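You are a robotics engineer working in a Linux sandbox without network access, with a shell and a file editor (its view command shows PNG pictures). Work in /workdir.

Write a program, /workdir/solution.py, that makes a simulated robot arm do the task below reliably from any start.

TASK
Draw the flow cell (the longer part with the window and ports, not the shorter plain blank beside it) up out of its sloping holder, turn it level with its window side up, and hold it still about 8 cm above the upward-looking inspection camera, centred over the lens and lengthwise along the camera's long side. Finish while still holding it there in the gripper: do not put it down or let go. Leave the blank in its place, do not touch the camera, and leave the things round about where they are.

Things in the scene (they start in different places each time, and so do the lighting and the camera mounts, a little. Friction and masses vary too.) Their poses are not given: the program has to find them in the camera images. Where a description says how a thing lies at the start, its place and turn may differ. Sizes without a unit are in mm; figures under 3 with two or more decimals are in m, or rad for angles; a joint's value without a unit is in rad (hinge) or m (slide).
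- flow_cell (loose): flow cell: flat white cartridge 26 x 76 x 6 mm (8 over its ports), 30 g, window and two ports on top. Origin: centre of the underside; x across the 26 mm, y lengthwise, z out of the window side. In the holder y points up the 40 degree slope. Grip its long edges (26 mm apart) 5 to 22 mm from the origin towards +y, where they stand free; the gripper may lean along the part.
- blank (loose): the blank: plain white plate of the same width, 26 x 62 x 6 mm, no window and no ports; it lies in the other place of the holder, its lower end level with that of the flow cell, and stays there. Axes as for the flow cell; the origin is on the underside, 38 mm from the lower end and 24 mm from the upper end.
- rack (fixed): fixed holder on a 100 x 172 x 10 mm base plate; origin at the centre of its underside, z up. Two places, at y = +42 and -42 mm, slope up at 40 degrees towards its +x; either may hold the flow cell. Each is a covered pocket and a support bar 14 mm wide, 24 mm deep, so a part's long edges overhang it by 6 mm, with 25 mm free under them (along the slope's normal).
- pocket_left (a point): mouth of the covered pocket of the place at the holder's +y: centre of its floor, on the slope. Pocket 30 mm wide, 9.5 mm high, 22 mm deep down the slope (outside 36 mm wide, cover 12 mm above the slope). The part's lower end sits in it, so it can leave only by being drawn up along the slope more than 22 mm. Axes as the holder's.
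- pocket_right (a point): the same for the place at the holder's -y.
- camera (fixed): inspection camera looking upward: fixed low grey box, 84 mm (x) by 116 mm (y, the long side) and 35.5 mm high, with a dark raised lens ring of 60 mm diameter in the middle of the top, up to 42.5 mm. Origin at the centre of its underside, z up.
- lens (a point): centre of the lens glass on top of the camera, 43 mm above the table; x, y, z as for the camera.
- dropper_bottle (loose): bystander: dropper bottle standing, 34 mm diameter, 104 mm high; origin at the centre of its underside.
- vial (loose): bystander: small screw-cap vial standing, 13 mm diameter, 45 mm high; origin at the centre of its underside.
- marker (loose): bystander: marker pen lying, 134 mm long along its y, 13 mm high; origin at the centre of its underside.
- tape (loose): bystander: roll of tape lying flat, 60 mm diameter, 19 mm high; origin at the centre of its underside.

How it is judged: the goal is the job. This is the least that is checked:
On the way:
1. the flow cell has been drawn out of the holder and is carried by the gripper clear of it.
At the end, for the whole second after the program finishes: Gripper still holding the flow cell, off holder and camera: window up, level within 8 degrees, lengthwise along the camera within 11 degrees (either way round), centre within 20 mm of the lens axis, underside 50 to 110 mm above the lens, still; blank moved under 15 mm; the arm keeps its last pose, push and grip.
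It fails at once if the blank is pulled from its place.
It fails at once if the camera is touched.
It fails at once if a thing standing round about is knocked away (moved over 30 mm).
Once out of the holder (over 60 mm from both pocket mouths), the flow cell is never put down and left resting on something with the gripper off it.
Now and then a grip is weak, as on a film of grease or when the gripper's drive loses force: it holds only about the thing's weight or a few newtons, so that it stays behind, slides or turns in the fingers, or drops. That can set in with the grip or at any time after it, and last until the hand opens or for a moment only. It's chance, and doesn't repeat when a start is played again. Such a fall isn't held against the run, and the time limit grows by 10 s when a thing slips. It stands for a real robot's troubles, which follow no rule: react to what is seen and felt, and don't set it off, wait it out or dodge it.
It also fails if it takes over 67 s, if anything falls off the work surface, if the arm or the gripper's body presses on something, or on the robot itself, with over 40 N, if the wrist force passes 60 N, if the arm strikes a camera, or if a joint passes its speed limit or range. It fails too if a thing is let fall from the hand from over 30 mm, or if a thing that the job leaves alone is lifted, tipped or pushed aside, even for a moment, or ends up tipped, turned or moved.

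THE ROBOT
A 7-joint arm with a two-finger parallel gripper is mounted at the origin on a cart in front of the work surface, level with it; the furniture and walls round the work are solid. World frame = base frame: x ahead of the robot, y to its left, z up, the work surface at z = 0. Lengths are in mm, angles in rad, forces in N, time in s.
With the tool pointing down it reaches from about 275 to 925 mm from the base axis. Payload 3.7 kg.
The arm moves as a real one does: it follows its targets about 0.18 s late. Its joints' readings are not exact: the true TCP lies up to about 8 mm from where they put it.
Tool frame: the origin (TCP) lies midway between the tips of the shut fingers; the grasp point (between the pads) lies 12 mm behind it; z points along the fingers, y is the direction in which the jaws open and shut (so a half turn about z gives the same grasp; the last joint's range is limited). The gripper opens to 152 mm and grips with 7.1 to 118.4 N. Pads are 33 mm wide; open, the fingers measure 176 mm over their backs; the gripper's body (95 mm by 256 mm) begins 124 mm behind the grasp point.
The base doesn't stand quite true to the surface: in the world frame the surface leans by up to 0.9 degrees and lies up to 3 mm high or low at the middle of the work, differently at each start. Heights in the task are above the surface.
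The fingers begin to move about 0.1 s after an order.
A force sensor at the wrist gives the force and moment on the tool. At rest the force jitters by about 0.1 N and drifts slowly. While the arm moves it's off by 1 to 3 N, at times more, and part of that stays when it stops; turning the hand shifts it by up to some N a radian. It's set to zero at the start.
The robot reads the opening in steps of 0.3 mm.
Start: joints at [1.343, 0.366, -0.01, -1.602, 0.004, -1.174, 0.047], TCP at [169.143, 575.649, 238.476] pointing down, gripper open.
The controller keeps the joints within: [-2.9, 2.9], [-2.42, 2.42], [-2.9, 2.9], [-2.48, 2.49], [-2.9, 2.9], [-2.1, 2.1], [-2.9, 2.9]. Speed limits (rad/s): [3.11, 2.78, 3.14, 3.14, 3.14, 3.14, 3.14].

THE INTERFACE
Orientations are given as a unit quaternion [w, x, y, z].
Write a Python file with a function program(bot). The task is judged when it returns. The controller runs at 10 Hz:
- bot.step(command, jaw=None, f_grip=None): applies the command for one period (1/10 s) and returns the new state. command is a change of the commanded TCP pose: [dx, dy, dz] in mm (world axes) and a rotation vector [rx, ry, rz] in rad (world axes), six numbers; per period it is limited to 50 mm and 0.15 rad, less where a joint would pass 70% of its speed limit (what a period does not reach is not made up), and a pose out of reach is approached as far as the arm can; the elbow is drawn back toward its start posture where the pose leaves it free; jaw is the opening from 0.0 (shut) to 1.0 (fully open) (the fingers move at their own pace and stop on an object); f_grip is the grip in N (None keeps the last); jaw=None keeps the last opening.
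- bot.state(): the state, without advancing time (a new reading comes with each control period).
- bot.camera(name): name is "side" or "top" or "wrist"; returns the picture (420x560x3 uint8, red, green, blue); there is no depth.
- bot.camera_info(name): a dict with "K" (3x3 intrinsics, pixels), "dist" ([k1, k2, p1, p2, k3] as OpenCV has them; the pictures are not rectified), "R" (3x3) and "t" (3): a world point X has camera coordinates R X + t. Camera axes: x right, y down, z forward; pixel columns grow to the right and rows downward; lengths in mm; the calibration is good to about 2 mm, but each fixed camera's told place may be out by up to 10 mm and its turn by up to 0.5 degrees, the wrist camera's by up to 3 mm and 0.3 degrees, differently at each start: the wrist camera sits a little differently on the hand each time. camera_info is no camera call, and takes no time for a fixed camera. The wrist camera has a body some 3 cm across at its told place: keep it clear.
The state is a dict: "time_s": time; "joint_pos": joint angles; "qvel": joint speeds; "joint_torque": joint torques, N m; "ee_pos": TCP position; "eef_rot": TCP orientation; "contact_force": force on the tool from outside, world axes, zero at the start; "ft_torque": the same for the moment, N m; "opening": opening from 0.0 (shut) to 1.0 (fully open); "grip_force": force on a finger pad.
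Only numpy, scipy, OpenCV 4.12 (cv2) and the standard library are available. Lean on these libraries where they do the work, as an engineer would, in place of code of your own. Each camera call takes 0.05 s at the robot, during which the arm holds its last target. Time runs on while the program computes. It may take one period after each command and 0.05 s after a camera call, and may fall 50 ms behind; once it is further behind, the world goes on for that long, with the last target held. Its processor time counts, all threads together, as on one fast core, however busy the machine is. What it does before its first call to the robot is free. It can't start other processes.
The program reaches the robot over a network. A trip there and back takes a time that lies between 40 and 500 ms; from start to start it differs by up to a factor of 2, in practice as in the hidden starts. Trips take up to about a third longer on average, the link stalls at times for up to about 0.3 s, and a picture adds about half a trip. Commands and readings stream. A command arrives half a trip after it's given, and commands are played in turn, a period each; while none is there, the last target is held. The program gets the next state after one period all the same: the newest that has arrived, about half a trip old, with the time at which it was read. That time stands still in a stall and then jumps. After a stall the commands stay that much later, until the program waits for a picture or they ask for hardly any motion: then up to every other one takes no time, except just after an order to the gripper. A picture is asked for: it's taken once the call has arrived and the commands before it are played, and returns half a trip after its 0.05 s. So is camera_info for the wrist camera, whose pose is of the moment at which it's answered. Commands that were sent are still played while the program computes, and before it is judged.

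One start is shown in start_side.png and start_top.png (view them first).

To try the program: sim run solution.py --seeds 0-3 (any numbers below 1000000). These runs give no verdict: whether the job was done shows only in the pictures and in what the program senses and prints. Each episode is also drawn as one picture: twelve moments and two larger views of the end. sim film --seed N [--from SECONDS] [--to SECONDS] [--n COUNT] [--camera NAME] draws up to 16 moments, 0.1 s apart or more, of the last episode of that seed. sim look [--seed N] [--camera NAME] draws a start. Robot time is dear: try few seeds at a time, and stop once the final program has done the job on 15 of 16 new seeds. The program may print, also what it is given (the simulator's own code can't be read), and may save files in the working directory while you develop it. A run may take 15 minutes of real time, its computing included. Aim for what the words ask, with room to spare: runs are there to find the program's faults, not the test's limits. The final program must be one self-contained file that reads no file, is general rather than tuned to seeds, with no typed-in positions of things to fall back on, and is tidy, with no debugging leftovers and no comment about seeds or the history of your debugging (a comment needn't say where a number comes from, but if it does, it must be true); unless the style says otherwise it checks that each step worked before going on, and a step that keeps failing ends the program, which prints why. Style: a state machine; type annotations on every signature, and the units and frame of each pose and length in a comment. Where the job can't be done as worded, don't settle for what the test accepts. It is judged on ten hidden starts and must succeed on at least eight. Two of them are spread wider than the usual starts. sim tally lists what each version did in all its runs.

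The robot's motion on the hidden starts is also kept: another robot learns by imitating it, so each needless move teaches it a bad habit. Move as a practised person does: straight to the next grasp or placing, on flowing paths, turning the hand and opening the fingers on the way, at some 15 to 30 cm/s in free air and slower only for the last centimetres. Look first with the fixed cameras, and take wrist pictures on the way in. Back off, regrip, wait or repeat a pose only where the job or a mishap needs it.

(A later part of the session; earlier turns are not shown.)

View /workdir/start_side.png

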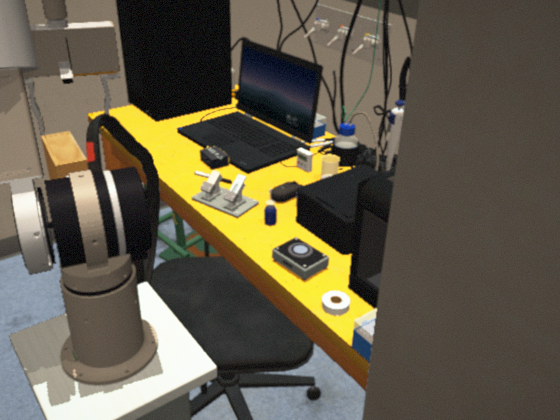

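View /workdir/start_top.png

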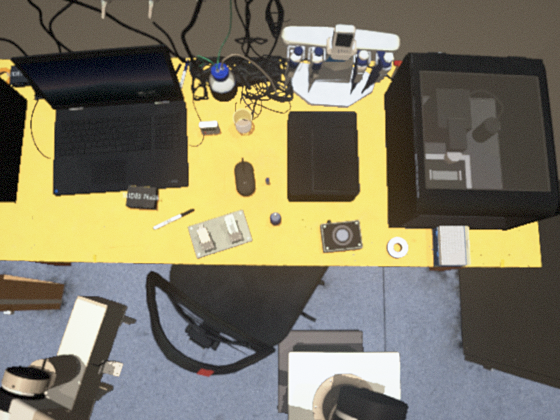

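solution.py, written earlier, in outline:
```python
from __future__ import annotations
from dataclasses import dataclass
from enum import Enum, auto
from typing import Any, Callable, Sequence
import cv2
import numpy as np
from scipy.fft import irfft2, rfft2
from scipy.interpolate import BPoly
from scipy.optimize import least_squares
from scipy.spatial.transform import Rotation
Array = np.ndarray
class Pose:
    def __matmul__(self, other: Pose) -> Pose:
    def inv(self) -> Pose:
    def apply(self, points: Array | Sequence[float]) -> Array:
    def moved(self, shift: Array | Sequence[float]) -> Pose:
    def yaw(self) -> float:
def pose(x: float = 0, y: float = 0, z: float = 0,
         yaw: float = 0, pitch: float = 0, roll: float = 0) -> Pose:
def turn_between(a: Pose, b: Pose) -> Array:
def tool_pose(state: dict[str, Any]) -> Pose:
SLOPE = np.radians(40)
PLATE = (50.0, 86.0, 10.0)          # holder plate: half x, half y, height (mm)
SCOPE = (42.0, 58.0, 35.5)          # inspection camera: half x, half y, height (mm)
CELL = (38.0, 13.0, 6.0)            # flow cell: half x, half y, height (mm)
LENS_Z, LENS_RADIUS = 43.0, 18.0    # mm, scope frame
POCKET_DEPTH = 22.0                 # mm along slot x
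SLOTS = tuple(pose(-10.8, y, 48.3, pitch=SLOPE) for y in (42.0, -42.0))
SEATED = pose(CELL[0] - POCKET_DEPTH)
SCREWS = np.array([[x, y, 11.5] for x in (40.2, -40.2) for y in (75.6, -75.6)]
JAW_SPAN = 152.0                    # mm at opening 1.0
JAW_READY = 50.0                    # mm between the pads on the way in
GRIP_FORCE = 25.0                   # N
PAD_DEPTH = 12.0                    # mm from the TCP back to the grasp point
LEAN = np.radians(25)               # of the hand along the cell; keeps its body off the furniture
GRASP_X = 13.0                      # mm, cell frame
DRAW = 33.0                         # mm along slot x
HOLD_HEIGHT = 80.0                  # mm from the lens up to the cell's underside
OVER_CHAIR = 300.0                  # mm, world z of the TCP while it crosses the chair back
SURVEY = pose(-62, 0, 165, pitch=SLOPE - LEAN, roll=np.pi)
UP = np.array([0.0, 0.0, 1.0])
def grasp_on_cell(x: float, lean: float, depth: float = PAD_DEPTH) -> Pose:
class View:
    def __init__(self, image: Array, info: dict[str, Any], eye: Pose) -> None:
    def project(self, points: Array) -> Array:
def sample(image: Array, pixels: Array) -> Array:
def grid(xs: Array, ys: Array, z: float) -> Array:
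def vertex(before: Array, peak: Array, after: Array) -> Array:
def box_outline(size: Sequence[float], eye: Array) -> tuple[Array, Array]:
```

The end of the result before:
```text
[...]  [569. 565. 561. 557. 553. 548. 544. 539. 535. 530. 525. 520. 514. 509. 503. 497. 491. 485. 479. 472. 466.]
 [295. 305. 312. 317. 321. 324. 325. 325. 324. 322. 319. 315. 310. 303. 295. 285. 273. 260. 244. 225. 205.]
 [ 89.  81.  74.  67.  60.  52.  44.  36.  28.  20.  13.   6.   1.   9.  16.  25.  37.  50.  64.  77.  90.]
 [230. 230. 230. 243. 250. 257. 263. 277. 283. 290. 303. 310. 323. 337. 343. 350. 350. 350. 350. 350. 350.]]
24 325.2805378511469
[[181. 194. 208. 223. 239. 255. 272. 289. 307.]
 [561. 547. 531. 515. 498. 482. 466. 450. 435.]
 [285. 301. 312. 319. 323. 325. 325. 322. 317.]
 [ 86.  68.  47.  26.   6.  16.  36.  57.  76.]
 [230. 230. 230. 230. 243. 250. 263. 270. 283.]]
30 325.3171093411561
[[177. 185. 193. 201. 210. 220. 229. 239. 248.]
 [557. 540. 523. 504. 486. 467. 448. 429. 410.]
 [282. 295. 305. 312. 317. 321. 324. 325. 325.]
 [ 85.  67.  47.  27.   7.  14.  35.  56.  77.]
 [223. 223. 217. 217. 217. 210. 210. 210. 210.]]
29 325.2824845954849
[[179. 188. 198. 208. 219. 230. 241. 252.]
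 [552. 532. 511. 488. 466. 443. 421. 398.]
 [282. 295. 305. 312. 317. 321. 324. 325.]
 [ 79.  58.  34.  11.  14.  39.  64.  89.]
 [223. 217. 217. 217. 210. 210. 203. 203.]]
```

```bash
cd /workdir; cat solution.py hook.py > dev.py; sim run dev.py --seeds 0-2
```

```text
seed 0: ran (13.77 s, 0.32 s of it while the program computed)
  peaks (forces smoothed over 0.04 s; joint_speed as a share of its limit): {'wrist_N': 44.43, 'joint_speed': 0.32}
  printed:
    data/r_2179820958.pkl
    top [525.05 324.54  -6.86] -0.2026352124201322 [494.37  80.77 -44.68] 0.20634956208006022 [168.93 575.21 237.74]
    settle [-0.71  0.4  -5.82] [519.59 327.15   7.63] [ 1.06 -0.33  0.72]
    [0.004140154458582401, 0.34311747550964355]
    6.79 49.9 0.0 [ 0.6  0.4 -0.1] [ 0.6 -0.9 -1.3]
    6.88 49.9 0.0 [ 0.6  0.5 -0.2] [ 0.5 -0.8 -1.2]
    6.99 49.9 0.0 [ 0.8  0.3 -0.1] [ 0.4 -0.8 -1. ]
    7.08 46.4 0.0 [0.8 0.4 0.2] [ 0.4 -0.6 -0.9]
    7.18 27.4 0.6 [ 0.5  0.2 -0.3] [ 0.3 -0.6 -0.8]
    7.27 25.8 25.0 [-0.   0.5 -2.4] [ 0.3 -0.6 -0.8]
    7.38 25.8 25.0 [ 0.2  1.  -4.5] [ 0.3 -0.6 -0.7]
    7.47 25.8 25.0 [ 0.   1.2 -5.9] [ 0.3 -0.5 -0.7]
    7.58 25.8 25.0 [-0.2  1.1 -7.7] [ 0.3 -0.5 -0.7]
    7.68 25.8 25.0 [-0.4  1.5 -9.3] [ 0.3 -0.6 -0.7]
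    7.77 25.8 25.0 [ -0.3   1.6 -10.2] [ 0.3 -0.6 -0.7]
    7.89 25.8 25.0 [ -0.3   1.8 -11.7] [ 0.3 -0.6 -0.7]
    scope [ 0.86 -3.33 27.4 ] 0.01562722448406964 0.49 25.75865687303253
seed 1: ran (14.27 s, 0.16 s of it while the program computed)
  peaks (forces smoothed over 0.04 s; joint_speed as a share of its limit): {'wrist_N': 33.58, 'joint_speed': 0.26}
  printed:
    data/r_2179816971.pkl
    top [531.69 262.87 -31.08] 0.10897315857589991 [460.74   3.31 -55.  ] 0.0837815999707771 [168.9  575.21 237.77]
    settle [ 0.41  0.21 -4.94] [536.74 254.78   2.91] [0.1  0.26 0.18]
    [0.005864003207534552, 0.3226127326488495]
    7.3 49.9 0.0 [-0.7  0.2  0.1] [ 2.2 -1.2 -1.5]
    7.41 49.9 0.0 [-0.6  0.2 -0.3] [ 2.2 -1.2 -1.3]
    7.51 49.9 0.0 [-0.8  0.2 -0.3] [ 2.1 -1.1 -1.2]
    7.59 49.9 0.0 [-0.8  0.  -0.2] [ 2.1 -1.1 -1.1]
    7.72 39.3 0.0 [-0.5  0.1 -0.2] [ 2. -1. -1.]
    7.81 26.3 24.7 [  6.3  22.7 -19.4] [ 2.5  0.2 -1.1]
    7.92 26.0 24.6 [  0.4  11.5 -22.3] [ 2.6  0.6 -1. ]
    8.01 26.0 24.7 [  0.5  11.5 -22.2] [ 2.6  0.6 -1. ]
    8.1 26.0 24.6 [  0.5  11.6 -22.3] [ 2.6  0.6 -1. ]
    8.21 26.0 24.6 [  0.4  11.5 -22.1] [ 2.6  0.6 -1. ]
    8.32 26.0 24.7 [  0.3  11.6 -22.1] [ 2.6  0.6 -1. ]
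    8.41 26.0 24.6 [  0.5  11.4 -22.2] [ 2.6  0.6 -1. ]
    scope [ 0.25 -3.73 16.56] 0.007948461314338295 0.55 25.75865687303253
seed 2: ran (13.51 s, 0.23 s of it while the program computed)
  peaks (forces smoothed over 0.04 s; joint_speed as a share of its limit): {'wrist_N': 32.45, 'joint_speed': 0.28}
  printed:
    data/r_2179820848.pkl
    top [501.39 363.42  -2.81] 0.16676617960976775 [494.82 110.76 -17.99] 0.2716480168324735 [168.94 575.23 237.76]
    settle [ 0.36  0.11 -5.37] [493.32 361.89   6.09] [ 0.25 -0.15 -0.06]
    [0.00855317059904337, 0.34259989857673645]
    6.67 49.9 0.0 [-0.4  0.1 -0. ] [ 0.7 -0.7 -1.2]
    6.82 49.9 0.0 [ 0.1  0.1 -0.1] [ 0.7 -0.7 -1. ]
    6.91 49.9 0.0 [-0.3  0.1 -0.2] [ 0.6 -0.5 -0.9]
    7.0 48.3 0.0 [-0.1  0.2  0.1] [ 0.5 -0.5 -0.8]
    7.09 32.8 0.0 [-0.2  0.3  0.1] [ 0.5 -0.4 -0.7]
    7.21 25.8 25.0 [-0.5  0.1 -1.6] [ 0.4 -0.4 -0.7]
    7.31 25.8 25.0 [-0.4 -0.1 -1.7] [ 0.5 -0.5 -0.7]
    7.39 25.8 25.0 [-0.7  0.  -1.7] [ 0.5 -0.4 -0.7]
    7.51 25.8 25.0 [-0.6  0.1 -1.4] [ 0.5 -0.5 -0.7]
    7.6 25.8 25.0 [-0.7 -0.1 -1.6] [ 0.4 -0.4 -0.6]
    7.72 25.8 25.0 [-0.5 -0.1 -1.5] [ 0.4 -0.4 -0.7]
    7.77 25.8 25.0 [-0.6 -0.1 -1.5] [ 0.5 -0.4 -0.7]
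    scope [ 4.6  -4.39  2.39] 0.014099748990995864 0.58 25.75865687303253
seed 0 drawn, picture: /workdir/pics/film_7_0.png
seed 1 drawn, picture: /workdir/pics/film_7_1.png
seed 2 drawn, picture: /workdir/pics/film_7_2.png
3 run
```

```bash
cd /workdir; cat > lg.py <<'E'
from solution import *
import pickle,sys
np.set_printoptions(precision=1,suppress=True,linewidth=200)
rows=[]
for f in sys.argv[1:]:
    r=pickle.load(open(f,'rb'));i0=[i for i,s in enumerate(r['steps']) if s[1]==0][0]
    T=tool_pose(r['steps'][i0][3]);S=T@pose(pitch=-LEAN,roll=np.pi).inv();print(f)
    c=np.cumsum([s[0][:3] for s in r['steps']],0)+r['infos']['wrist'][1]['ee_pos']
    for i in range(i0-10,i0+30):
        s=r['steps'][i][3]
        if i0+7<i<i0+12: continue
        print(i-i0,'%.2f'%s['time_s'],'cmd',S.inv().apply(c[i]),'pos',S.inv().apply(s['ee_pos']),'F',s['contact_force']@S.R,'M',s['ft_torque']@S.R*10,round(s['opening']*152,1))
    rows.append(np.hstack([cv2.resize(x[1][110:285,205:385,::-1],None,fx=2.6,fy=2.6,interpolation=cv2.INTER_CUBIC) for x in r['shots'][2:6]]))
cv2.imwrite('m.png',np.vstack(rows))
E
python3 lg.py data/r_2179820958.pkl data/r_2179816971.pkl data/r_2179820848.pkl
```

View /workdir/m.png

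```text
data/r_2179820958.pkl
-10 5.32 cmd [22.8 14.5 84.1] pos [  6.4  43.5 113.9] F [ 0.1 -0.1 -0.2] M [ 0.3  5.6 -0.3] 49.9
-9 5.41 cmd [23.7  6.8 68.8] pos [  7.   42.3 112.6] F [-0.6  0.6  0.1] M [ 0.3  5.9 -0.4] 49.9
-8 5.52 cmd [20.8  2.2 52.5] pos [  9.5  38.  108.5] F [ 0.2 -0.6  1.6] M [ 0.5  6.1 -0.4] 49.9
-7 5.62 cmd [15.4  0.1 36.2] pos [ 15.1  29.8 100.6] F [-0.2  0.2  0.9] M [ 0.2  5.9 -0.3] 49.9
-6 5.71 cmd [ 9.3 -0.7 21.6] pos [20.9 22.1 92.4] F [ 1.8 -1.7  0.2] M [-0.4  5.4  0.1] 49.9
-5 5.82 cmd [ 4.9 -0.8 11.9] pos [28.  13.2 80.2] F [ 2.5 -1.7  0.8] M [-0.9  4.6  0.4] 49.9
-4 5.92 cmd [ 2.  -0.9  5.6] pos [28.9  7.  65.9] F [ 2.6 -1.4  0.4] M [-1.2  4.8  0.6] 49.9
-3 6.03 cmd [ 0.1 -0.9  1.5] pos [25.2  2.6 48.8] F [ 1.6 -0.4  0.5] M [-1.   5.2  0.6] 49.9
-2 6.12 cmd [-1.1 -0.9 -1. ] pos [20.3  0.5 34.9] F [ 0.3 -0.4 -0.3] M [-0.9  5.2  0.4] 49.9
-1 6.22 cmd [-1.1 -0.9 -1. ] pos [14.7 -0.7 22.4] F [ 1.  -2.5 -0.3] M [-0.9  5.1  0.4] 49.9
0 6.79 cmd [-1.1 -0.9 -1. ] pos [0. 0. 0.] F [ 0.6 -0.4 -0.2] M [-0.6  5.4  0.4] 49.9
1 6.88 cmd [-1.1 -0.9 -1. ] pos [-0.1 -0.  -0.1] F [ 0.6 -0.5 -0. ] M [-0.6  5.4  0.3] 49.9
2 6.99 cmd [-1.1 -0.9 -1. ] pos [-0.3 -0.1 -0.2] F [ 0.7 -0.3 -0.2] M [-0.6  5.4  0.3] 49.9
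3 7.08 cmd [-1.1 -0.9 -1. ] pos [-0.4 -0.2 -0.3] F [ 0.6 -0.4 -0.5] M [-0.7  5.2  0.4] 46.4
4 7.18 cmd [-1.1 -0.9 -1. ] pos [-0.4 -0.3 -0.4] F [ 0.6 -0.2  0.1] M [-2.3  4.1  1.1] 27.4
5 7.27 cmd [-1.1 -0.9 -1. ] pos [-0.5 -0.3 -0.4] F [ 1.  -0.5  2.1] M [-1.2  6.   0.5] 25.8
6 7.38 cmd [-1.1 -0.9 -1. ] pos [-0.5 -0.3 -0.4] F [ 2.1 -0.9  3.9] M [-1.9  6.7  0.9] 25.8
7 7.47 cmd [-1.1 -0.9 -1. ] pos [-0.5 -0.3 -0.5] F [ 2.5 -1.2  5.3] M [-2.5  7.1  1.2] 25.8
12 7.97 cmd [ 2.3 -0.9 -1. ] pos [-0.5 -0.3 -0.5] F [ 4.8 -2.  11.6] M [-5.1  8.5  2.5] 25.8
13 8.08 cmd [10.  -0.9 -1. ] pos [-0.5 -0.3 -0.5] F [ 5.5 -2.1 12.9] M [-5.6  8.8  2.8] 25.8
14 8.18 cmd [17.9 -0.9 -1. ] pos [-0.5 -0.3 -0.5] F [ 5.9 -2.2 14. ] M [-6.  9.  3.] 25.8
15 8.28 cmd [24.8 -0.9 -1. ] pos [-0.5 -0.3 -0.5] F [ 7.3 -1.7 23.7] M [-5.  16.7  2.5] 25.8
16 8.39 cmd [29.4 -0.9 -1. ] pos [-0.6 -0.4 -0.9] F [11.4  4.8 40.5] M [13.1 26.5 -6.8] 25.8
17 8.47 cmd [31.9 -0.9 -1. ] pos [-0.4 -1.2 -1.1] F [ 0.6  4.9 39.9] M [12.1 50.6 -6.7] 25.8
18 9.01 cmd [34.6 -0.9  2.1] pos [17.1 -3.6 -2. ] F [-6.4  4.7 33.6] M [11.7 65.4 -8.6] 25.8
19 9.12 cmd [40.6 -2.3  9.6] pos [17.4 -3.6 -2. ] F [-6.9  4.4 32.7] M [11.7 65.2 -8.6] 25.8
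20 9.22 cmd [49.  -8.2 20.8] pos [17.4 -3.6 -2. ] F [-6.7  4.2 32.6] M [11.4 64.6 -8.5] 25.8
21 9.29 cmd [ 55.3 -18.2  30.2] pos [17.6 -3.6 -2. ] F [-6.3  4.6 29.9] M [11.8 60.  -8.6] 25.8
22 9.41 cmd [ 58.8 -28.6  36.4] pos [20.9 -3.3 -1.4] F [ 0.5 -0.4 -0.6] M [-0.3  4.8  0.2] 25.8
23 9.50 cmd [ 60.7 -38.3  40.7] pos [25.9 -4.2  2.8] F [-1.2 -0.3 -1.2] M [-0.3  5.8  0.1] 25.8
24 9.61 cmd [ 61.7 -47.6  43.7] pos [37.7 -7.7 12.9] F [ 3.   0.3 -0.5] M [ 0.4  5.4 -0.3] 25.8
25 9.72 cmd [ 62.2 -56.4  46. ] pos [ 50.  -16.8  24.7] F [-0.2 -0.4 -0.5] M [-0.5  4.7  0.1] 25.8
26 9.79 cmd [ 62.2 -65.1  47.8] pos [ 53.9 -22.9  30.2] F [0.3 0.  0.7] M [-0.5  4.9  0.1] 25.8
27 9.92 cmd [ 61.9 -73.6  49.2] pos [ 58.  -34.7  37.5] F [-0.6  0.4 -0.8] M [-0.3  4.4  0. ] 25.8
28 10.02 cmd [ 61.3 -82.   50.2] pos [ 59.7 -44.2  41.3] F [-1.1  0.8 -1. ] M [-0.1  4.  -0.1] 25.8
29 10.12 cmd [ 60.5 -90.3  50.8] pos [ 60.5 -54.2  44.3] F [-0.2  0.4 -1.5] M [ 0.3  3.5 -0.4] 25.8
data/r_2179816971.pkl
-10 5.72 cmd [12.  19.4 85. ] pos [-16.1  50.6 106.6] F [-0.5  0.   0.3] M [-0.4  5.4  0.2] 49.9
-9 5.80 cmd [18.   9.6 71.7] pos [-15.9  49.9 106.3] F [-0.3  0.7  0.4] M [ 0.4  5.6 -0.1] 49.9
-8 5.90 cmd [18.4  3.1 55.5] pos [-14.8  46.3 104.9] F [-1.2  1.5  0.7] M [ 0.7  5.9 -0.3] 49.9
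-7 5.99 cmd [14.2  0.1 38.7] pos [-10.8  39.8 102.1] F [-3.7 -0.5  1.7] M [0.  7.9 0. ] 49.9
-6 6.12 cmd [ 8.2 -1.  23.2] pos [ 3.7 29.  94.4] F [-0.   1.   0.8] M [ 0.1  5.7 -0. ] 49.9
-5 6.22 cmd [ 3.6 -1.2 13. ] pos [10.8 19.2 86.1] F [1.4 1.3 1.9] M [-0.2  4.8  0.1] 49.9
-4 6.27 cmd [ 0.6 -1.2  6.4] pos [12.6 13.6 80.8] F [ 0.6 -0.3  2.2] M [-0.9  5.8  0.5] 49.9
-3 6.40 cmd [-1.4 -1.2  2.2] pos [15.4  2.9 61.9] F [1.2 1.  0.9] M [-0.7  4.7  0.3] 49.9
-2 6.51 cmd [-2.6 -1.2 -0.4] pos [12.7 -1.4 44.5] F [ 0.1 -1.1 -0. ] M [-0.8  5.   0.4] 49.9
-1 6.61 cmd [-2.6 -1.2 -0.4] pos [ 8.2 -2.1 29.2] F [-1.4  0.1 -1.1] M [-0.3  4.8  0.2] 49.9
0 7.30 cmd [-2.6 -1.2 -0.4] pos [0. 0. 0.] F [-0.7 -0.2  0.2] M [-0.3  5.4  0.2] 49.9
1 7.41 cmd [-2.6 -1.2 -0.4] pos [-0.1 -0.  -0.1] F [-0.4 -0.2  0.5] M [-0.3  5.4  0.2] 49.9
2 7.51 cmd [-2.6 -1.2 -0.4] pos [-0.2 -0.1 -0.2] F [-0.5 -0.2  0.6] M [-0.3  5.4  0.2] 49.9
3 7.59 cmd [-2.6 -1.2 -0.4] pos [-0.2 -0.2 -0.3] F [-0.6 -0.   0.5] M [-0.2  5.4  0.2] 49.9
4 7.72 cmd [-2.6 -1.2 -0.4] pos [-0.3 -0.2 -0.3] F [-0.3 -0.1  0.4] M [-0.5  5.4  0.2] 39.3
5 7.81 cmd [-2.6 -1.2 -0.4] pos [ 0.1 -1.4 -0.5] F [ 14.  -22.7  14.9] M [-61.5  -9.1  35.7] 26.3
6 7.92 cmd [-2.6 -1.2 -0.4] pos [ 0.2 -1.8 -0.5] F [  9.8 -11.5  20. ] M [-29.3   3.9  18.1] 26.0
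7 8.01 cmd [-2.6 -1.2 -0.4] pos [ 0.2 -1.8 -0.6] F [  9.9 -11.5  19.9] M [-29.3   3.9  18.1] 26.0
12 8.46 cmd [ 0.8 -1.2 -0.4] pos [ 0.2 -1.8 -0.6] F [ 10.  -11.5  20. ] M [-29.3   3.9  18.1] 26.0
13 8.60 cmd [ 8.4 -1.2 -0.4] pos [ 0.2 -1.8 -0.5] F [  9.9 -11.4  19.9] M [-29.2   3.9  18.1] 26.0
14 8.71 cmd [16.3 -1.2 -0.5] pos [ 0.2 -1.8 -0.6] F [  9.9 -11.6  19.8] M [-29.3   3.9  18.1] 26.0
15 8.82 cmd [23.3 -1.2 -0.5] pos [ 0.2 -2.  -0.6] F [ 8.7 -6.9 23.9] M [-17.2  11.3  11.2] 26.0
16 8.91 cmd [27.9 -1.2 -0.5] pos [ 0.1 -2.  -0.6] F [ 9.9 -6.7 29.4] M [-18.   14.7  11.4] 26.0
17 9.00 cmd [30.4 -1.2 -0.5] pos [-0.  -2.4 -0.7] F [11.2 -2.9 26.9] M [-9.3  9.1  5.7] 26.0
18 9.71 cmd [33.1 -1.4  2.8] pos [19.3 -2.5 -1. ] F [-3.  -1.8 15.5] M [-6.1 32.   3.3] 26.0
19 9.79 cmd [38.5 -3.  11.1] pos [19.4 -2.5 -1. ] F [-3.1 -2.  15.2] M [-6.2 31.8  3.4] 26.0
20 9.90 cmd [44.2 -9.1 24.5] pos [19.5 -2.5 -1. ] F [-3.5 -2.1 15.4] M [-6.3 32.6  3.5] 26.0
21 10.00 cmd [ 46.2 -20.   38.6] pos [19.5 -2.5 -1. ] F [-3.5 -1.9 15.4] M [-6.4 32.4  3.6] 26.0
22 10.10 cmd [ 45.1 -32.   50.2] pos [19.6 -2.5 -0.9] F [-2.7 -2.1  9.9] M [-6.3 23.3  3.8] 26.0
23 10.19 cmd [ 42.4 -43.4  59.3] pos [22.5 -2.2 -0. ] F [-0.9  0.7 -0.8] M [-0.3  5.5  0.1] 25.8
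24 10.31 cmd [ 39.  -54.2  66.9] pos [30.2 -3.2  8. ] F [ 0.2 -0.4 -1.9] M [ 0.5  5.1 -0.3] 25.8
25 10.39 cmd [ 35.  -64.8  73.5] pos [37.  -7.5 18.3] F [-0.1  0.5 -0.5] M [ 0.4  5.  -0.1] 25.8
26 10.52 cmd [ 30.6 -75.1  79.3] pos [ 43.5 -18.5  35.5] F [-0.2 -1.7 -0.4] M [ 0.   4.9 -0. ] 25.8
27 10.60 cmd [ 25.9 -85.3  84.6] pos [ 44.1 -27.4  45.4] F [ 1.  -0.2 -0.9] M [-0.   4.7  0. ] 25.8
28 10.70 cmd [ 20.9 -95.4  89.4] pos [ 42.6 -38.6  55.3] F [ 0.1 -0.6  1.5] M [ 0.   4.2 -0.1] 25.8
29 10.81 cmd [  15.6 -105.4   93.8] pos [ 39.3 -50.5  64.1] F [-1.4  1.3  0.6] M [ 0.2  3.6 -0.2] 25.8
data/r_2179820848.pkl
-10 5.20 cmd [24.6 13.8 84.7] pos [ 11.8  42.7 117. ] F [-0.3  0.1 -0.2] M [0.  5.8 0. ] 49.9
-9 5.29 cmd [24.5  6.6 69. ] pos [ 13.1  41.2 115.8] F [-0.9  0.9  0.3] M [ 0.5  6.1 -0.2] 49.9
-8 5.40 cmd [21.   2.2 52.7] pos [ 17.3  35.9 111.8] F [-0.7  2.   1.2] M [ 0.6  6.3 -0.3] 49.9
-7 5.50 cmd [15.4  0.2 36.5] pos [ 21.7  27.2 103.7] F [-0.6 -0.1  1.7] M [-0.3  5.1  0.3] 49.9
-6 5.61 cmd [ 9.2 -0.5 21.8] pos [24.7 17.6 91.1] F [0.1 0.5 1.4] M [-0.4  5.7  0.2] 49.9
-5 5.70 cmd [ 4.8 -0.7 12.1] pos [26.9 10.7 78.1] F [ 0.7 -0.7  0.1] M [-0.7  5.5  0.4] 49.9
-4 5.78 cmd [ 1.9 -0.7  5.8] pos [26.8  6.5 66.4] F [ 1.5 -1.1  1. ] M [-0.3  4.8  0.3] 49.9
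-3 5.88 cmd [-0.  -0.7  1.7] pos [22.4  1.7 49.5] F [ 0.5 -2.5 -0.4] M [-0.6  5.3  0.3] 49.9
-2 6.00 cmd [-1.2 -0.7 -0.8] pos [16.5 -0.8 32.9] F [-0.3 -1.  -0.3] M [-0.5  5.2  0.4] 49.9
-1 6.10 cmd [-1.2 -0.7 -0.8] pos [10.7 -1.3 20.9] F [-0.9 -0.  -0.5] M [-0.3  5.5  0.1] 49.9
0 6.67 cmd [-1.2 -0.7 -0.8] pos [0. 0. 0.] F [-0.3 -0.1  0.2] M [-0.2  5.6  0.1] 49.9
1 6.82 cmd [-1.2 -0.7 -0.8] pos [-0.1 -0.  -0.2] F [ 0.2 -0.1  0.1] M [-0.2  5.6  0.2] 49.9
2 6.91 cmd [-1.2 -0.7 -0.8] pos [-0.3 -0.1 -0.3] F [-0.1 -0.1  0.3] M [-0.2  5.6  0.2] 49.9
3 7.00 cmd [-1.2 -0.7 -0.8] pos [-0.4 -0.2 -0.3] F [-0.1 -0.2 -0.1] M [-0.4  5.5  0.3] 48.3
4 7.09 cmd [-1.2 -0.7 -0.8] pos [-0.5 -0.3 -0.4] F [-0.3 -0.3 -0. ] M [-0.4  5.5  0.2] 32.8
5 7.21 cmd [-1.2 -0.7 -0.8] pos [-0.5 -0.3 -0.4] F [ 0.2 -0.1  1.6] M [ 0.   6.6 -0. ] 25.8
6 7.31 cmd [-1.2 -0.7 -0.8] pos [-0.5 -0.2 -0.4] F [0.3 0.1 1.7] M [-0.   6.5  0. ] 25.8
7 7.39 cmd [-1.2 -0.7 -0.8] pos [-0.5 -0.3 -0.4] F [ 0.1 -0.   1.8] M [0.  6.6 0. ] 25.8
12 7.92 cmd [ 2.2 -0.7 -0.8] pos [-0.5 -0.2 -0.4] F [0.  0.  1.9] M [ 0.1  6.6 -0.2] 25.8
13 7.99 cmd [ 9.9 -0.7 -0.8] pos [-0.5 -0.1 -0.4] F [ 1.7 -0.5  0.2] M [-1.4  0.6  0.9] 25.8
14 8.11 cmd [17.8 -0.7 -0.9] pos [-0.5 -0.1 -0.4] F [ 1.9 -0.6  0.1] M [-1.5  0.4  0.9] 25.8
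15 8.19 cmd [24.7 -0.7 -0.9] pos [-0.5 -0.1 -0.4] F [ 1.9 -0.6 -0.3] M [-1.6  0.4  0.9] 25.8
16 8.31 cmd [29.3 -0.7 -0.9] pos [-0.6 -1.  -0.5] F [ 3.5  4.1 18.4] M [ 9.1 18.  -5.4] 25.8
17 8.42 cmd [31.8 -0.7 -0.9] pos [ 0.5 -2.7 -0.4] F [-2.3 -0.2  8.8] M [ 1.8 20.8 -0.8] 25.8
18 8.98 cmd [34.4 -0.8  2.3] pos [15.3 -3.1 -0.7] F [-8.4  5.8 30.4] M [ 14.   64.  -10.7] 25.8
19 9.07 cmd [40.1 -2.3 10.1] pos [15.5 -3.1 -0.6] F [-8.5  5.8 30.2] M [ 13.9  64.5 -10.6] 25.8
20 9.18 cmd [47.2 -8.1 22.3] pos [15.6 -3.1 -0.6] F [-8.6  5.9 29.5] M [ 14.1  64.2 -10.7] 25.8
21 9.28 cmd [ 51.9 -18.5  35. ] pos [15.8 -3.1 -0.6] F [-7.7  5.1 27. ] M [ 13.1  59.2 -10.1] 25.8
22 9.38 cmd [ 53.6 -30.   44.9] pos [18.6 -2.6 -0.4] F [-2.  -0.9  1.8] M [-0.9  9.8  0.5] 25.8
23 9.49 cmd [ 53.7 -40.8  52.3] pos [25.9 -2.7  4.1] F [-1.2 -0.1 -2.1] M [ 0.3  5.6 -0.1] 25.8
24 9.56 cmd [ 52.9 -51.1  58.4] pos [31.8 -4.8 10.8] F [-0.7  1.  -1.6] M [ 1.7  6.3 -0.9] 25.8
25 9.62 cmd [ 51.5 -61.1  63.5] pos [38.4 -9.2 17.9] F [-0.9 -0.5 -0.6] M [ 0.1  5.  -0.1] 25.8
26 9.78 cmd [ 49.6 -70.9  68. ] pos [ 49.2 -24.6  37.8] F [-1.  -1.2  0.9] M [-0.1  5.   0. ] 25.8
27 9.87 cmd [ 47.4 -80.4  71.9] pos [ 50.7 -33.3  45.3] F [-0.6  0.1  0.1] M [-0.   4.7 -0.1] 25.8
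28 9.98 cmd [ 44.9 -89.9  75.4] pos [ 50.9 -45.1  53.4] F [ 0.1 -0.1  1.3] M [ 0.2  3.9 -0.3] 25.8
29 10.06 cmd [ 42.1 -99.3  78.5] pos [ 50.2 -52.3  57.6] F [ 1.3 -0.5  1.3] M [ 0.3  3.7 -0.4] 25.8
```

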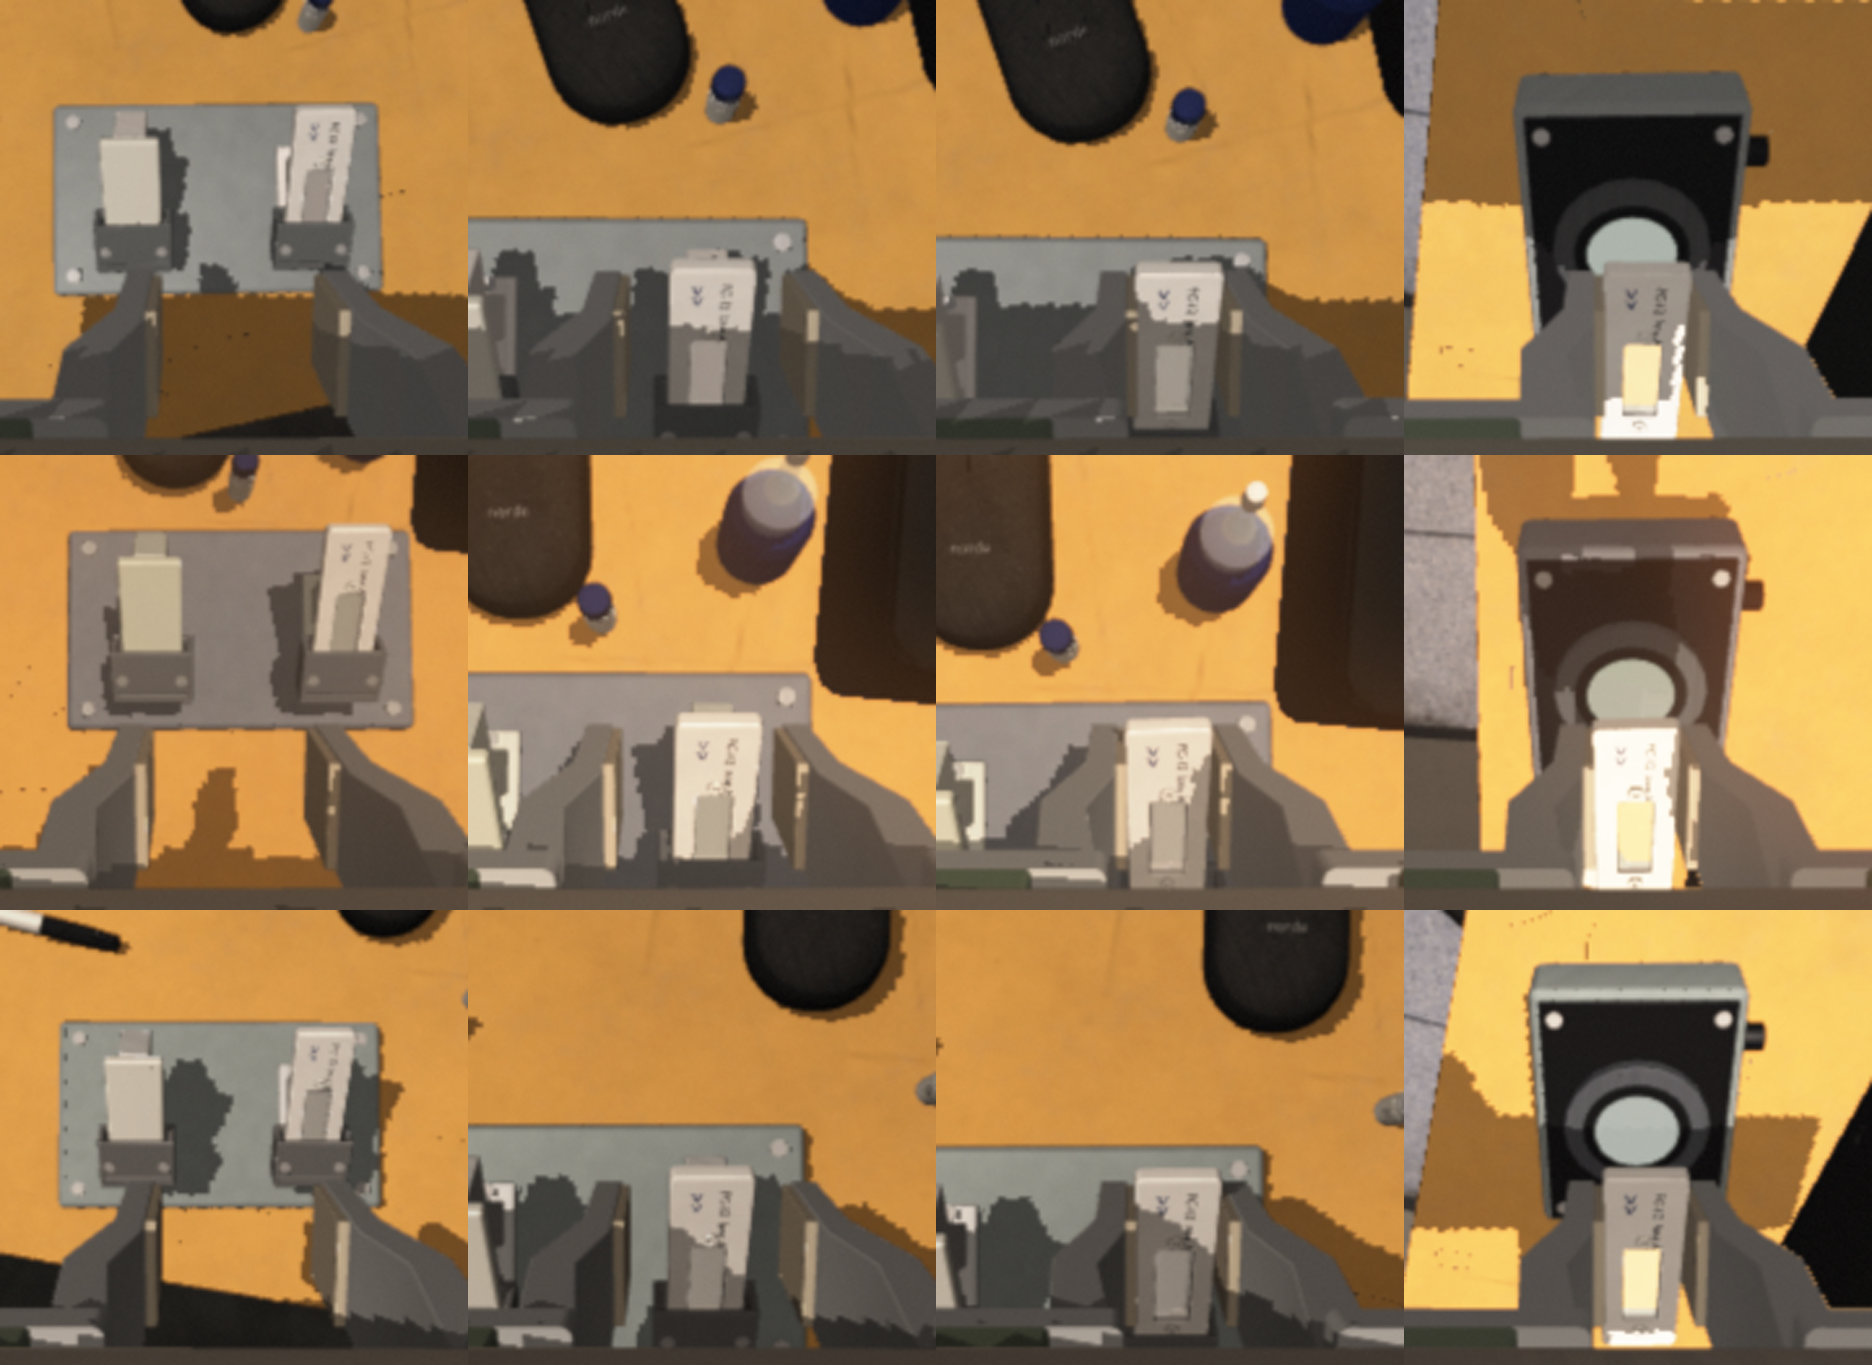

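```bash
cd /workdir; cat > lg2.py <<'E'
from solution import *
import pickle,sys
np.set_printoptions(precision=1,suppress=True,linewidth=220)
for f in sys.argv[1:]:
    r=pickle.load(open(f,'rb'));i0=[i for i,s in enumerate(r['steps']) if s[1]==0][0]
    s0=r['steps'][i0][3];T=tool_pose(s0);S=T@pose(pitch=-LEAN,roll=np.pi).inv();print(f,s0['joint_pos']*57.3)
    for i in list(range(i0-3,i0+25)):
        s=r['steps'][i][3]
        print(i-i0,'%.2f'%s['time_s'],S.inv().apply(s['ee_pos']),'rot',1e3*turn_between(T,tool_pose(s))@S.R,'dq',1e3*(s['joint_pos']-s0['joint_pos']),'tau',s['joint_torque']-s0['joint_torque'])
E
python3 lg2.py data/r_2179820958.pkl data/r_2179820848.pkl
```

```text
data/r_2179820958.pkl [  50.4   29.   -15.5 -114.1   -7.   -26.9   54.5]
-3 6.03 [25.2  2.6 48.8] rot [-2.9 -7.6 -0.2] dq [  49.1  -86.7  -22.6   25.9  -19.1 -114.8   25.6] tau [ 1.7 15.   2.4  1.6 -0.1  0.4 -0. ]
-2 6.12 [20.3  0.5 34.9] rot [-0.8 -7.1  0. ] dq [ 30.9 -65.6 -15.9  16.6 -15.1 -81.   14.7] tau [ 3.1  2.1  1.3  1.8 -0.1  0.2  0. ]
-1 6.22 [14.7 -0.7 22.4] rot [ 0.3 -6.   0.1] dq [ 16.9 -44.6  -9.9   9.3 -11.2 -51.1   7.5] tau [ 3.8 -0.5  0.8  1.5  0.   0.1  0. ]
0 6.79 [0. 0. 0.] rot [0. 0. 0.] dq [0. 0. 0. 0. 0. 0. 0.] tau [0. 0. 0. 0. 0. 0. 0.]
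1 6.88 [-0.1 -0.  -0.1] rot [-0.1  0.1 -0.2] dq [-0.1  0.2  0.  -0.1  0.2  0.2 -0. ] tau [-0.   0.2  0.  -0.  -0.   0.   0. ]
2 6.99 [-0.3 -0.1 -0.2] rot [-0.3  0.3 -0.2] dq [-0.2  0.6  0.1 -0.1  0.3  0.3 -0. ] tau [ 0.  -0.1  0.  -0.  -0.   0.   0. ]
3 7.08 [-0.4 -0.2 -0.3] rot [-0.6  0.5 -0.2] dq [-0.4  0.8  0.1 -0.2  0.4  0.3 -0. ] tau [-0.  -0.3  0.1 -0.  -0.   0.   0. ]
4 7.18 [-0.4 -0.3 -0.4] rot [-0.7  0.6 -0.1] dq [-0.6  0.9  0.2 -0.2  0.4  0.3 -0. ] tau [ 0.  -0.3  0.1 -0.  -0.1  0.   0.1]
5 7.27 [-0.5 -0.3 -0.4] rot [-0.8  0.7 -0.2] dq [-0.7  0.9  0.3 -0.2  0.4  0.3 -0. ] tau [-0.2  0.1  0.1 -0.1 -0.2  0.   0.1]
6 7.38 [-0.5 -0.3 -0.4] rot [-0.8  0.7 -0.2] dq [-0.8  0.9  0.5 -0.2  0.4  0.3 -0. ] tau [-0.4  0.1  0.3 -0.3 -0.5  0.   0.3]
7 7.47 [-0.5 -0.3 -0.5] rot [-0.8  0.8 -0.2] dq [-0.9  0.9  0.5 -0.2  0.4  0.3 -0. ] tau [-0.4 -0.   0.4 -0.4 -0.7  0.1  0.4]
8 7.58 [-0.5 -0.3 -0.5] rot [-0.8  0.8 -0.3] dq [-1.   0.9  0.6 -0.2  0.4  0.2 -0. ] tau [-0.5 -0.3  0.6 -0.6 -0.8  0.1  0.5]
9 7.68 [-0.5 -0.3 -0.5] rot [-0.7  0.9 -0.3] dq [-1.1  0.9  0.7 -0.2  0.4  0.2 -0.1] tau [-0.6 -0.6  0.7 -0.7 -1.   0.1  0.5]
10 7.77 [-0.5 -0.3 -0.5] rot [-0.7  0.9 -0.3] dq [-1.1  0.9  0.8 -0.2  0.4  0.2 -0.1] tau [-0.7 -0.8  0.8 -0.8 -1.1  0.1  0.6]
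11 7.89 [-0.5 -0.3 -0.5] rot [-0.7  0.9 -0.3] dq [-1.2  0.9  0.9 -0.2  0.4  0.2 -0. ] tau [-0.8 -1.1  1.  -0.9 -1.3  0.1  0.6]
12 7.97 [-0.5 -0.3 -0.5] rot [-0.7  0.9 -0.3] dq [-1.3  0.9  0.9 -0.2  0.4  0.2 -0. ] tau [-0.8 -1.2  1.1 -0.9 -1.3  0.1  0.7]
13 8.08 [-0.5 -0.3 -0.5] rot [-0.7  1.  -0.3] dq [-1.3  0.9  1.  -0.2  0.4  0.2 -0.1] tau [-0.9 -1.5  1.2 -1.  -1.5  0.1  0.7]
14 8.18 [-0.5 -0.3 -0.5] rot [-0.7  1.  -0.3] dq [-1.4  0.8  1.1 -0.2  0.4  0.1 -0.1] tau [-0.9 -1.7  1.3 -1.1 -1.6  0.1  0.8]
15 8.28 [-0.5 -0.3 -0.5] rot [-0.8  1.2 -0.6] dq [-2.   0.8  1.5 -0.1  0.4  0.  -0. ] tau [-4.9 -7.7  1.2  3.7 -1.7 -1.   0.5]
16 8.39 [-0.6 -0.4 -0.9] rot [0.1 2.4 0.4] dq [-5.3  0.7  4.2  0.   0.5 -0.2 -2.6] tau [-13.8 -27.1  -1.3  21.9  -1.7  -4.9  -0. ]
17 8.47 [-0.4 -1.2 -1.1] rot [-1.2  6.7  4.9] dq [-11.3   0.8   9.    3.6   0.7  -8.1  -8.5] tau [-16.9 -47.   -6.7  25.5  -1.7  -3.2  -0. ]
18 9.01 [17.1 -3.6 -2. ] rot [-8.4 16.7  7.5] dq [-52.   -6.   27.7  40.6   4.3 -57.6 -39.3] tau [-11.9 -62.7  -8.8  28.8  -4.7  -1.6  -0.1]
19 9.12 [17.4 -3.6 -2. ] rot [-8.4 16.9  7.7] dq [-52.7  -6.1  28.1  41.3   4.3 -58.5 -39.9] tau [-12.6 -63.7  -8.8  29.1  -4.7  -1.6  -0.1]
20 9.22 [17.4 -3.6 -2. ] rot [-8.4 16.9  7.8] dq [-52.8  -6.1  28.2  41.5   4.3 -58.7 -40.1] tau [-12.6 -63.8  -8.7  29.2  -4.7  -1.6  -0.1]
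21 9.29 [17.6 -3.6 -2. ] rot [-8.5 17.   7.9] dq [-52.9  -6.1  28.2  41.8   4.3 -59.1 -40.2] tau [-12.5 -73.6  -8.4  29.3  -4.8  -2.1  -0.1]
22 9.41 [20.9 -3.3 -1.4] rot [-7.1 14.3  5.7] dq [-54.9  -9.1  27.8  44.3   3.9 -60.9 -41.4] tau [  0.2 -91.1  -7.7  27.4  -5.5  -5.5   0. ]
23 9.50 [25.9 -4.2  2.8] rot [-7.7 14.2  4. ] dq [-57.4 -18.8  27.9  49.4   3.9 -74.6 -44.3] tau [  -1.7 -110.3  -10.    28.1   -8.4   -5.3   -0. ]
24 9.61 [37.7 -7.7 12.9] rot [-2.9 11.2 10.2] dq [ -64.   -43.8   28.    56.3    0.3 -101.4  -60.7] tau [-14.4 -92.2   4.3  26.9  -8.6  -5.6  -0.1]
data/r_2179820848.pkl [  49.9   28.1  -12.8 -114.6   -3.1  -24.5   32.5]
-3 5.88 [22.4  1.7 49.5] rot [-2.7 -2.   3.2] dq [  45.3  -91.3  -24.1   16.3  -21.9 -110.9   25.9] tau [ 3.3  6.2  1.8  1.6 -0.1  0.3  0. ]
-2 6.00 [16.5 -0.8 32.9] rot [-2.5 -1.6  2.9] dq [ 25.9 -62.6 -15.7  10.7 -15.5 -75.2  14. ] tau [ 2.7  3.4  1.2  1.   0.1  0.2 -0. ]
-1 6.10 [10.7 -1.3 20.9] rot [-2.3 -0.4  1.8] dq [ 14.8 -40.3  -9.7   6.5  -9.8 -48.6   7.9] tau [ 2.6 -6.3  0.4  1.1 -0.   0.1  0. ]
0 6.67 [0. 0. 0.] rot [0. 0. 0.] dq [0. 0. 0. 0. 0. 0. 0.] tau [0. 0. 0. 0. 0. 0. 0.]
1 6.82 [-0.1 -0.  -0.2] rot [-0.1  0.1 -0.1] dq [-0.2  0.3  0.1 -0.1  0.2  0.3 -0.1] tau [-0.   0.1 -0.  -0.  -0.  -0.   0. ]
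2 6.91 [-0.3 -0.1 -0.3] rot [-0.3  0.4 -0.2] dq [-0.3  0.6  0.1 -0.1  0.3  0.3 -0.1] tau [-0.  -0.2 -0.   0.  -0.   0.   0. ]
3 7.00 [-0.4 -0.2 -0.3] rot [-0.4  0.5 -0.2] dq [-0.4  0.8  0.1 -0.1  0.3  0.4 -0.1] tau [ 0.  -0.3 -0.   0.   0.   0.   0. ]
4 7.09 [-0.5 -0.3 -0.4] rot [-0.5  0.7 -0.2] dq [-0.4  1.   0.1 -0.1  0.3  0.3 -0.1] tau [ 0.  -0.3 -0.1  0.  -0.   0.   0. ]
5 7.21 [-0.5 -0.3 -0.4] rot [-0.6  0.7 -0.2] dq [-0.4  1.   0.1 -0.1  0.4  0.3 -0.1] tau [ 0.1  0.3 -0.3  0.   0.1 -0.  -0. ]
6 7.31 [-0.5 -0.2 -0.4] rot [-0.5  0.7 -0.2] dq [-0.4  1.   0.1 -0.1  0.4  0.3 -0.1] tau [ 0.2  0.6 -0.4  0.1  0.1  0.  -0. ]
7 7.39 [-0.5 -0.3 -0.4] rot [-0.6  0.7 -0.2] dq [-0.4  1.   0.1 -0.1  0.3  0.3 -0.1] tau [ 0.3  1.  -0.5  0.1  0.3 -0.  -0.1]
8 7.51 [-0.5 -0.2 -0.4] rot [-0.5  0.7 -0.1] dq [-0.4  1.   0.1 -0.1  0.4  0.3 -0.1] tau [ 0.5  1.4 -0.8  0.2  0.4  0.  -0.1]
9 7.60 [-0.5 -0.2 -0.4] rot [-0.6  0.7 -0.2] dq [-0.4  1.   0.1 -0.1  0.4  0.3 -0.1] tau [ 0.7  1.8 -1.1  0.3  0.5  0.  -0.2]
10 7.72 [-0.5 -0.3 -0.4] rot [-0.3  0.7  0.3] dq [-0.4  1.   0.1 -0.1  0.4  0.3 -0.6] tau [ 1.   2.3 -1.5  0.4  0.7 -0.   0. ]
11 7.77 [-0.5 -0.3 -0.4] rot [-0.3  0.7  0.3] dq [-0.4  1.   0.1 -0.1  0.4  0.3 -0.6] tau [ 1.2  2.6 -1.7  0.4  0.8 -0.   0. ]
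12 7.92 [-0.5 -0.2 -0.4] rot [-0.3  0.7  0.3] dq [-0.4  1.   0.1 -0.1  0.4  0.3 -0.6] tau [ 1.7  3.3 -2.3  0.6  1.  -0.   0. ]
13 7.99 [-0.5 -0.1 -0.4] rot [-0.4  0.8 -0.6] dq [-0.5  1.   0.1 -0.1  1.3  0.4 -0.7] tau [ 2.   3.7 -2.7  0.7  0.3 -0.   0. ]
14 8.11 [-0.5 -0.1 -0.4] rot [-0.4  0.8 -0.7] dq [-0.5  1.   0.1 -0.   1.3  0.4 -0.6] tau [ 2.5  4.4 -3.2  0.8  0.4 -0.  -0. ]
15 8.19 [-0.5 -0.1 -0.4] rot [-0.4  0.8 -0.7] dq [-0.5  1.   0.1 -0.1  1.3  0.4 -0.6] tau [-2.2  2.7 -2.5  4.6  0.2 -0.8 -0.1]
16 8.31 [-0.6 -1.  -0.5] rot [-0.5  1.6  0.3] dq [-2.2  0.9  0.6 -0.   1.5 -0.5 -2.9] tau [-7.8 -7.6 -0.  26.4 -0.1 -4.5 -0.1]
17 8.42 [ 0.5 -2.7 -0.4] rot [-3.   7.2  2.4] dq [ -8.8   1.    3.8   6.3   1.5 -12.4  -7.8] tau [ -4.9 -21.9  -0.3  30.8  -0.4  -3.7   0. ]
18 8.98 [15.3 -3.1 -0.7] rot [-8.  23.5  4.5] dq [-37.6   1.   21.   52.    3.6 -71.8 -25.3] tau [ -9.4 -52.6  -6.5  34.1  -3.6   0.6  -0.2]
19 9.07 [15.5 -3.1 -0.6] rot [-8.  23.6  4.6] dq [-37.9   1.   21.1  52.5   3.6 -72.4 -25.6] tau [ -9.5 -52.6  -6.3  34.2  -3.6   0.6  -0.2]
20 9.18 [15.6 -3.1 -0.6] rot [-8.  23.6  4.6] dq [-38.    0.9  21.2  52.7   3.6 -72.6 -25.7] tau [ -9.6 -52.7  -6.2  34.2  -3.6   0.6  -0.2]
21 9.28 [15.8 -3.1 -0.6] rot [-8.1 23.6  4.7] dq [-38.    1.   21.1  53.1   3.5 -73.  -25.7] tau [ -9.6 -67.   -6.1  34.2  -3.8  -0.   -0.2]
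22 9.38 [18.6 -2.6 -0.4] rot [-6.8 20.6  4.3] dq [-38.8  -0.6  20.9  56.    3.2 -74.1 -26.8] tau [ -2.4 -93.   -6.4  30.1  -4.6  -4.4   0.1]
23 9.49 [25.9 -2.7  4.1] rot [-5.  16.3  1.2] dq [-41.6 -11.8  20.9  62.7   3.2 -86.2 -29.5] tau [  -2.  -112.2   -8.3   27.6   -7.6   -5.5   -0. ]
24 9.56 [31.8 -4.8 10.8] rot [-3.2 15.3  2.7] dq [ -44.9  -26.5   21.    66.8    2.3 -103.   -36.4] tau [ -11.3 -102.3   -1.3   27.9   -9.    -5.7   -0.1]
```

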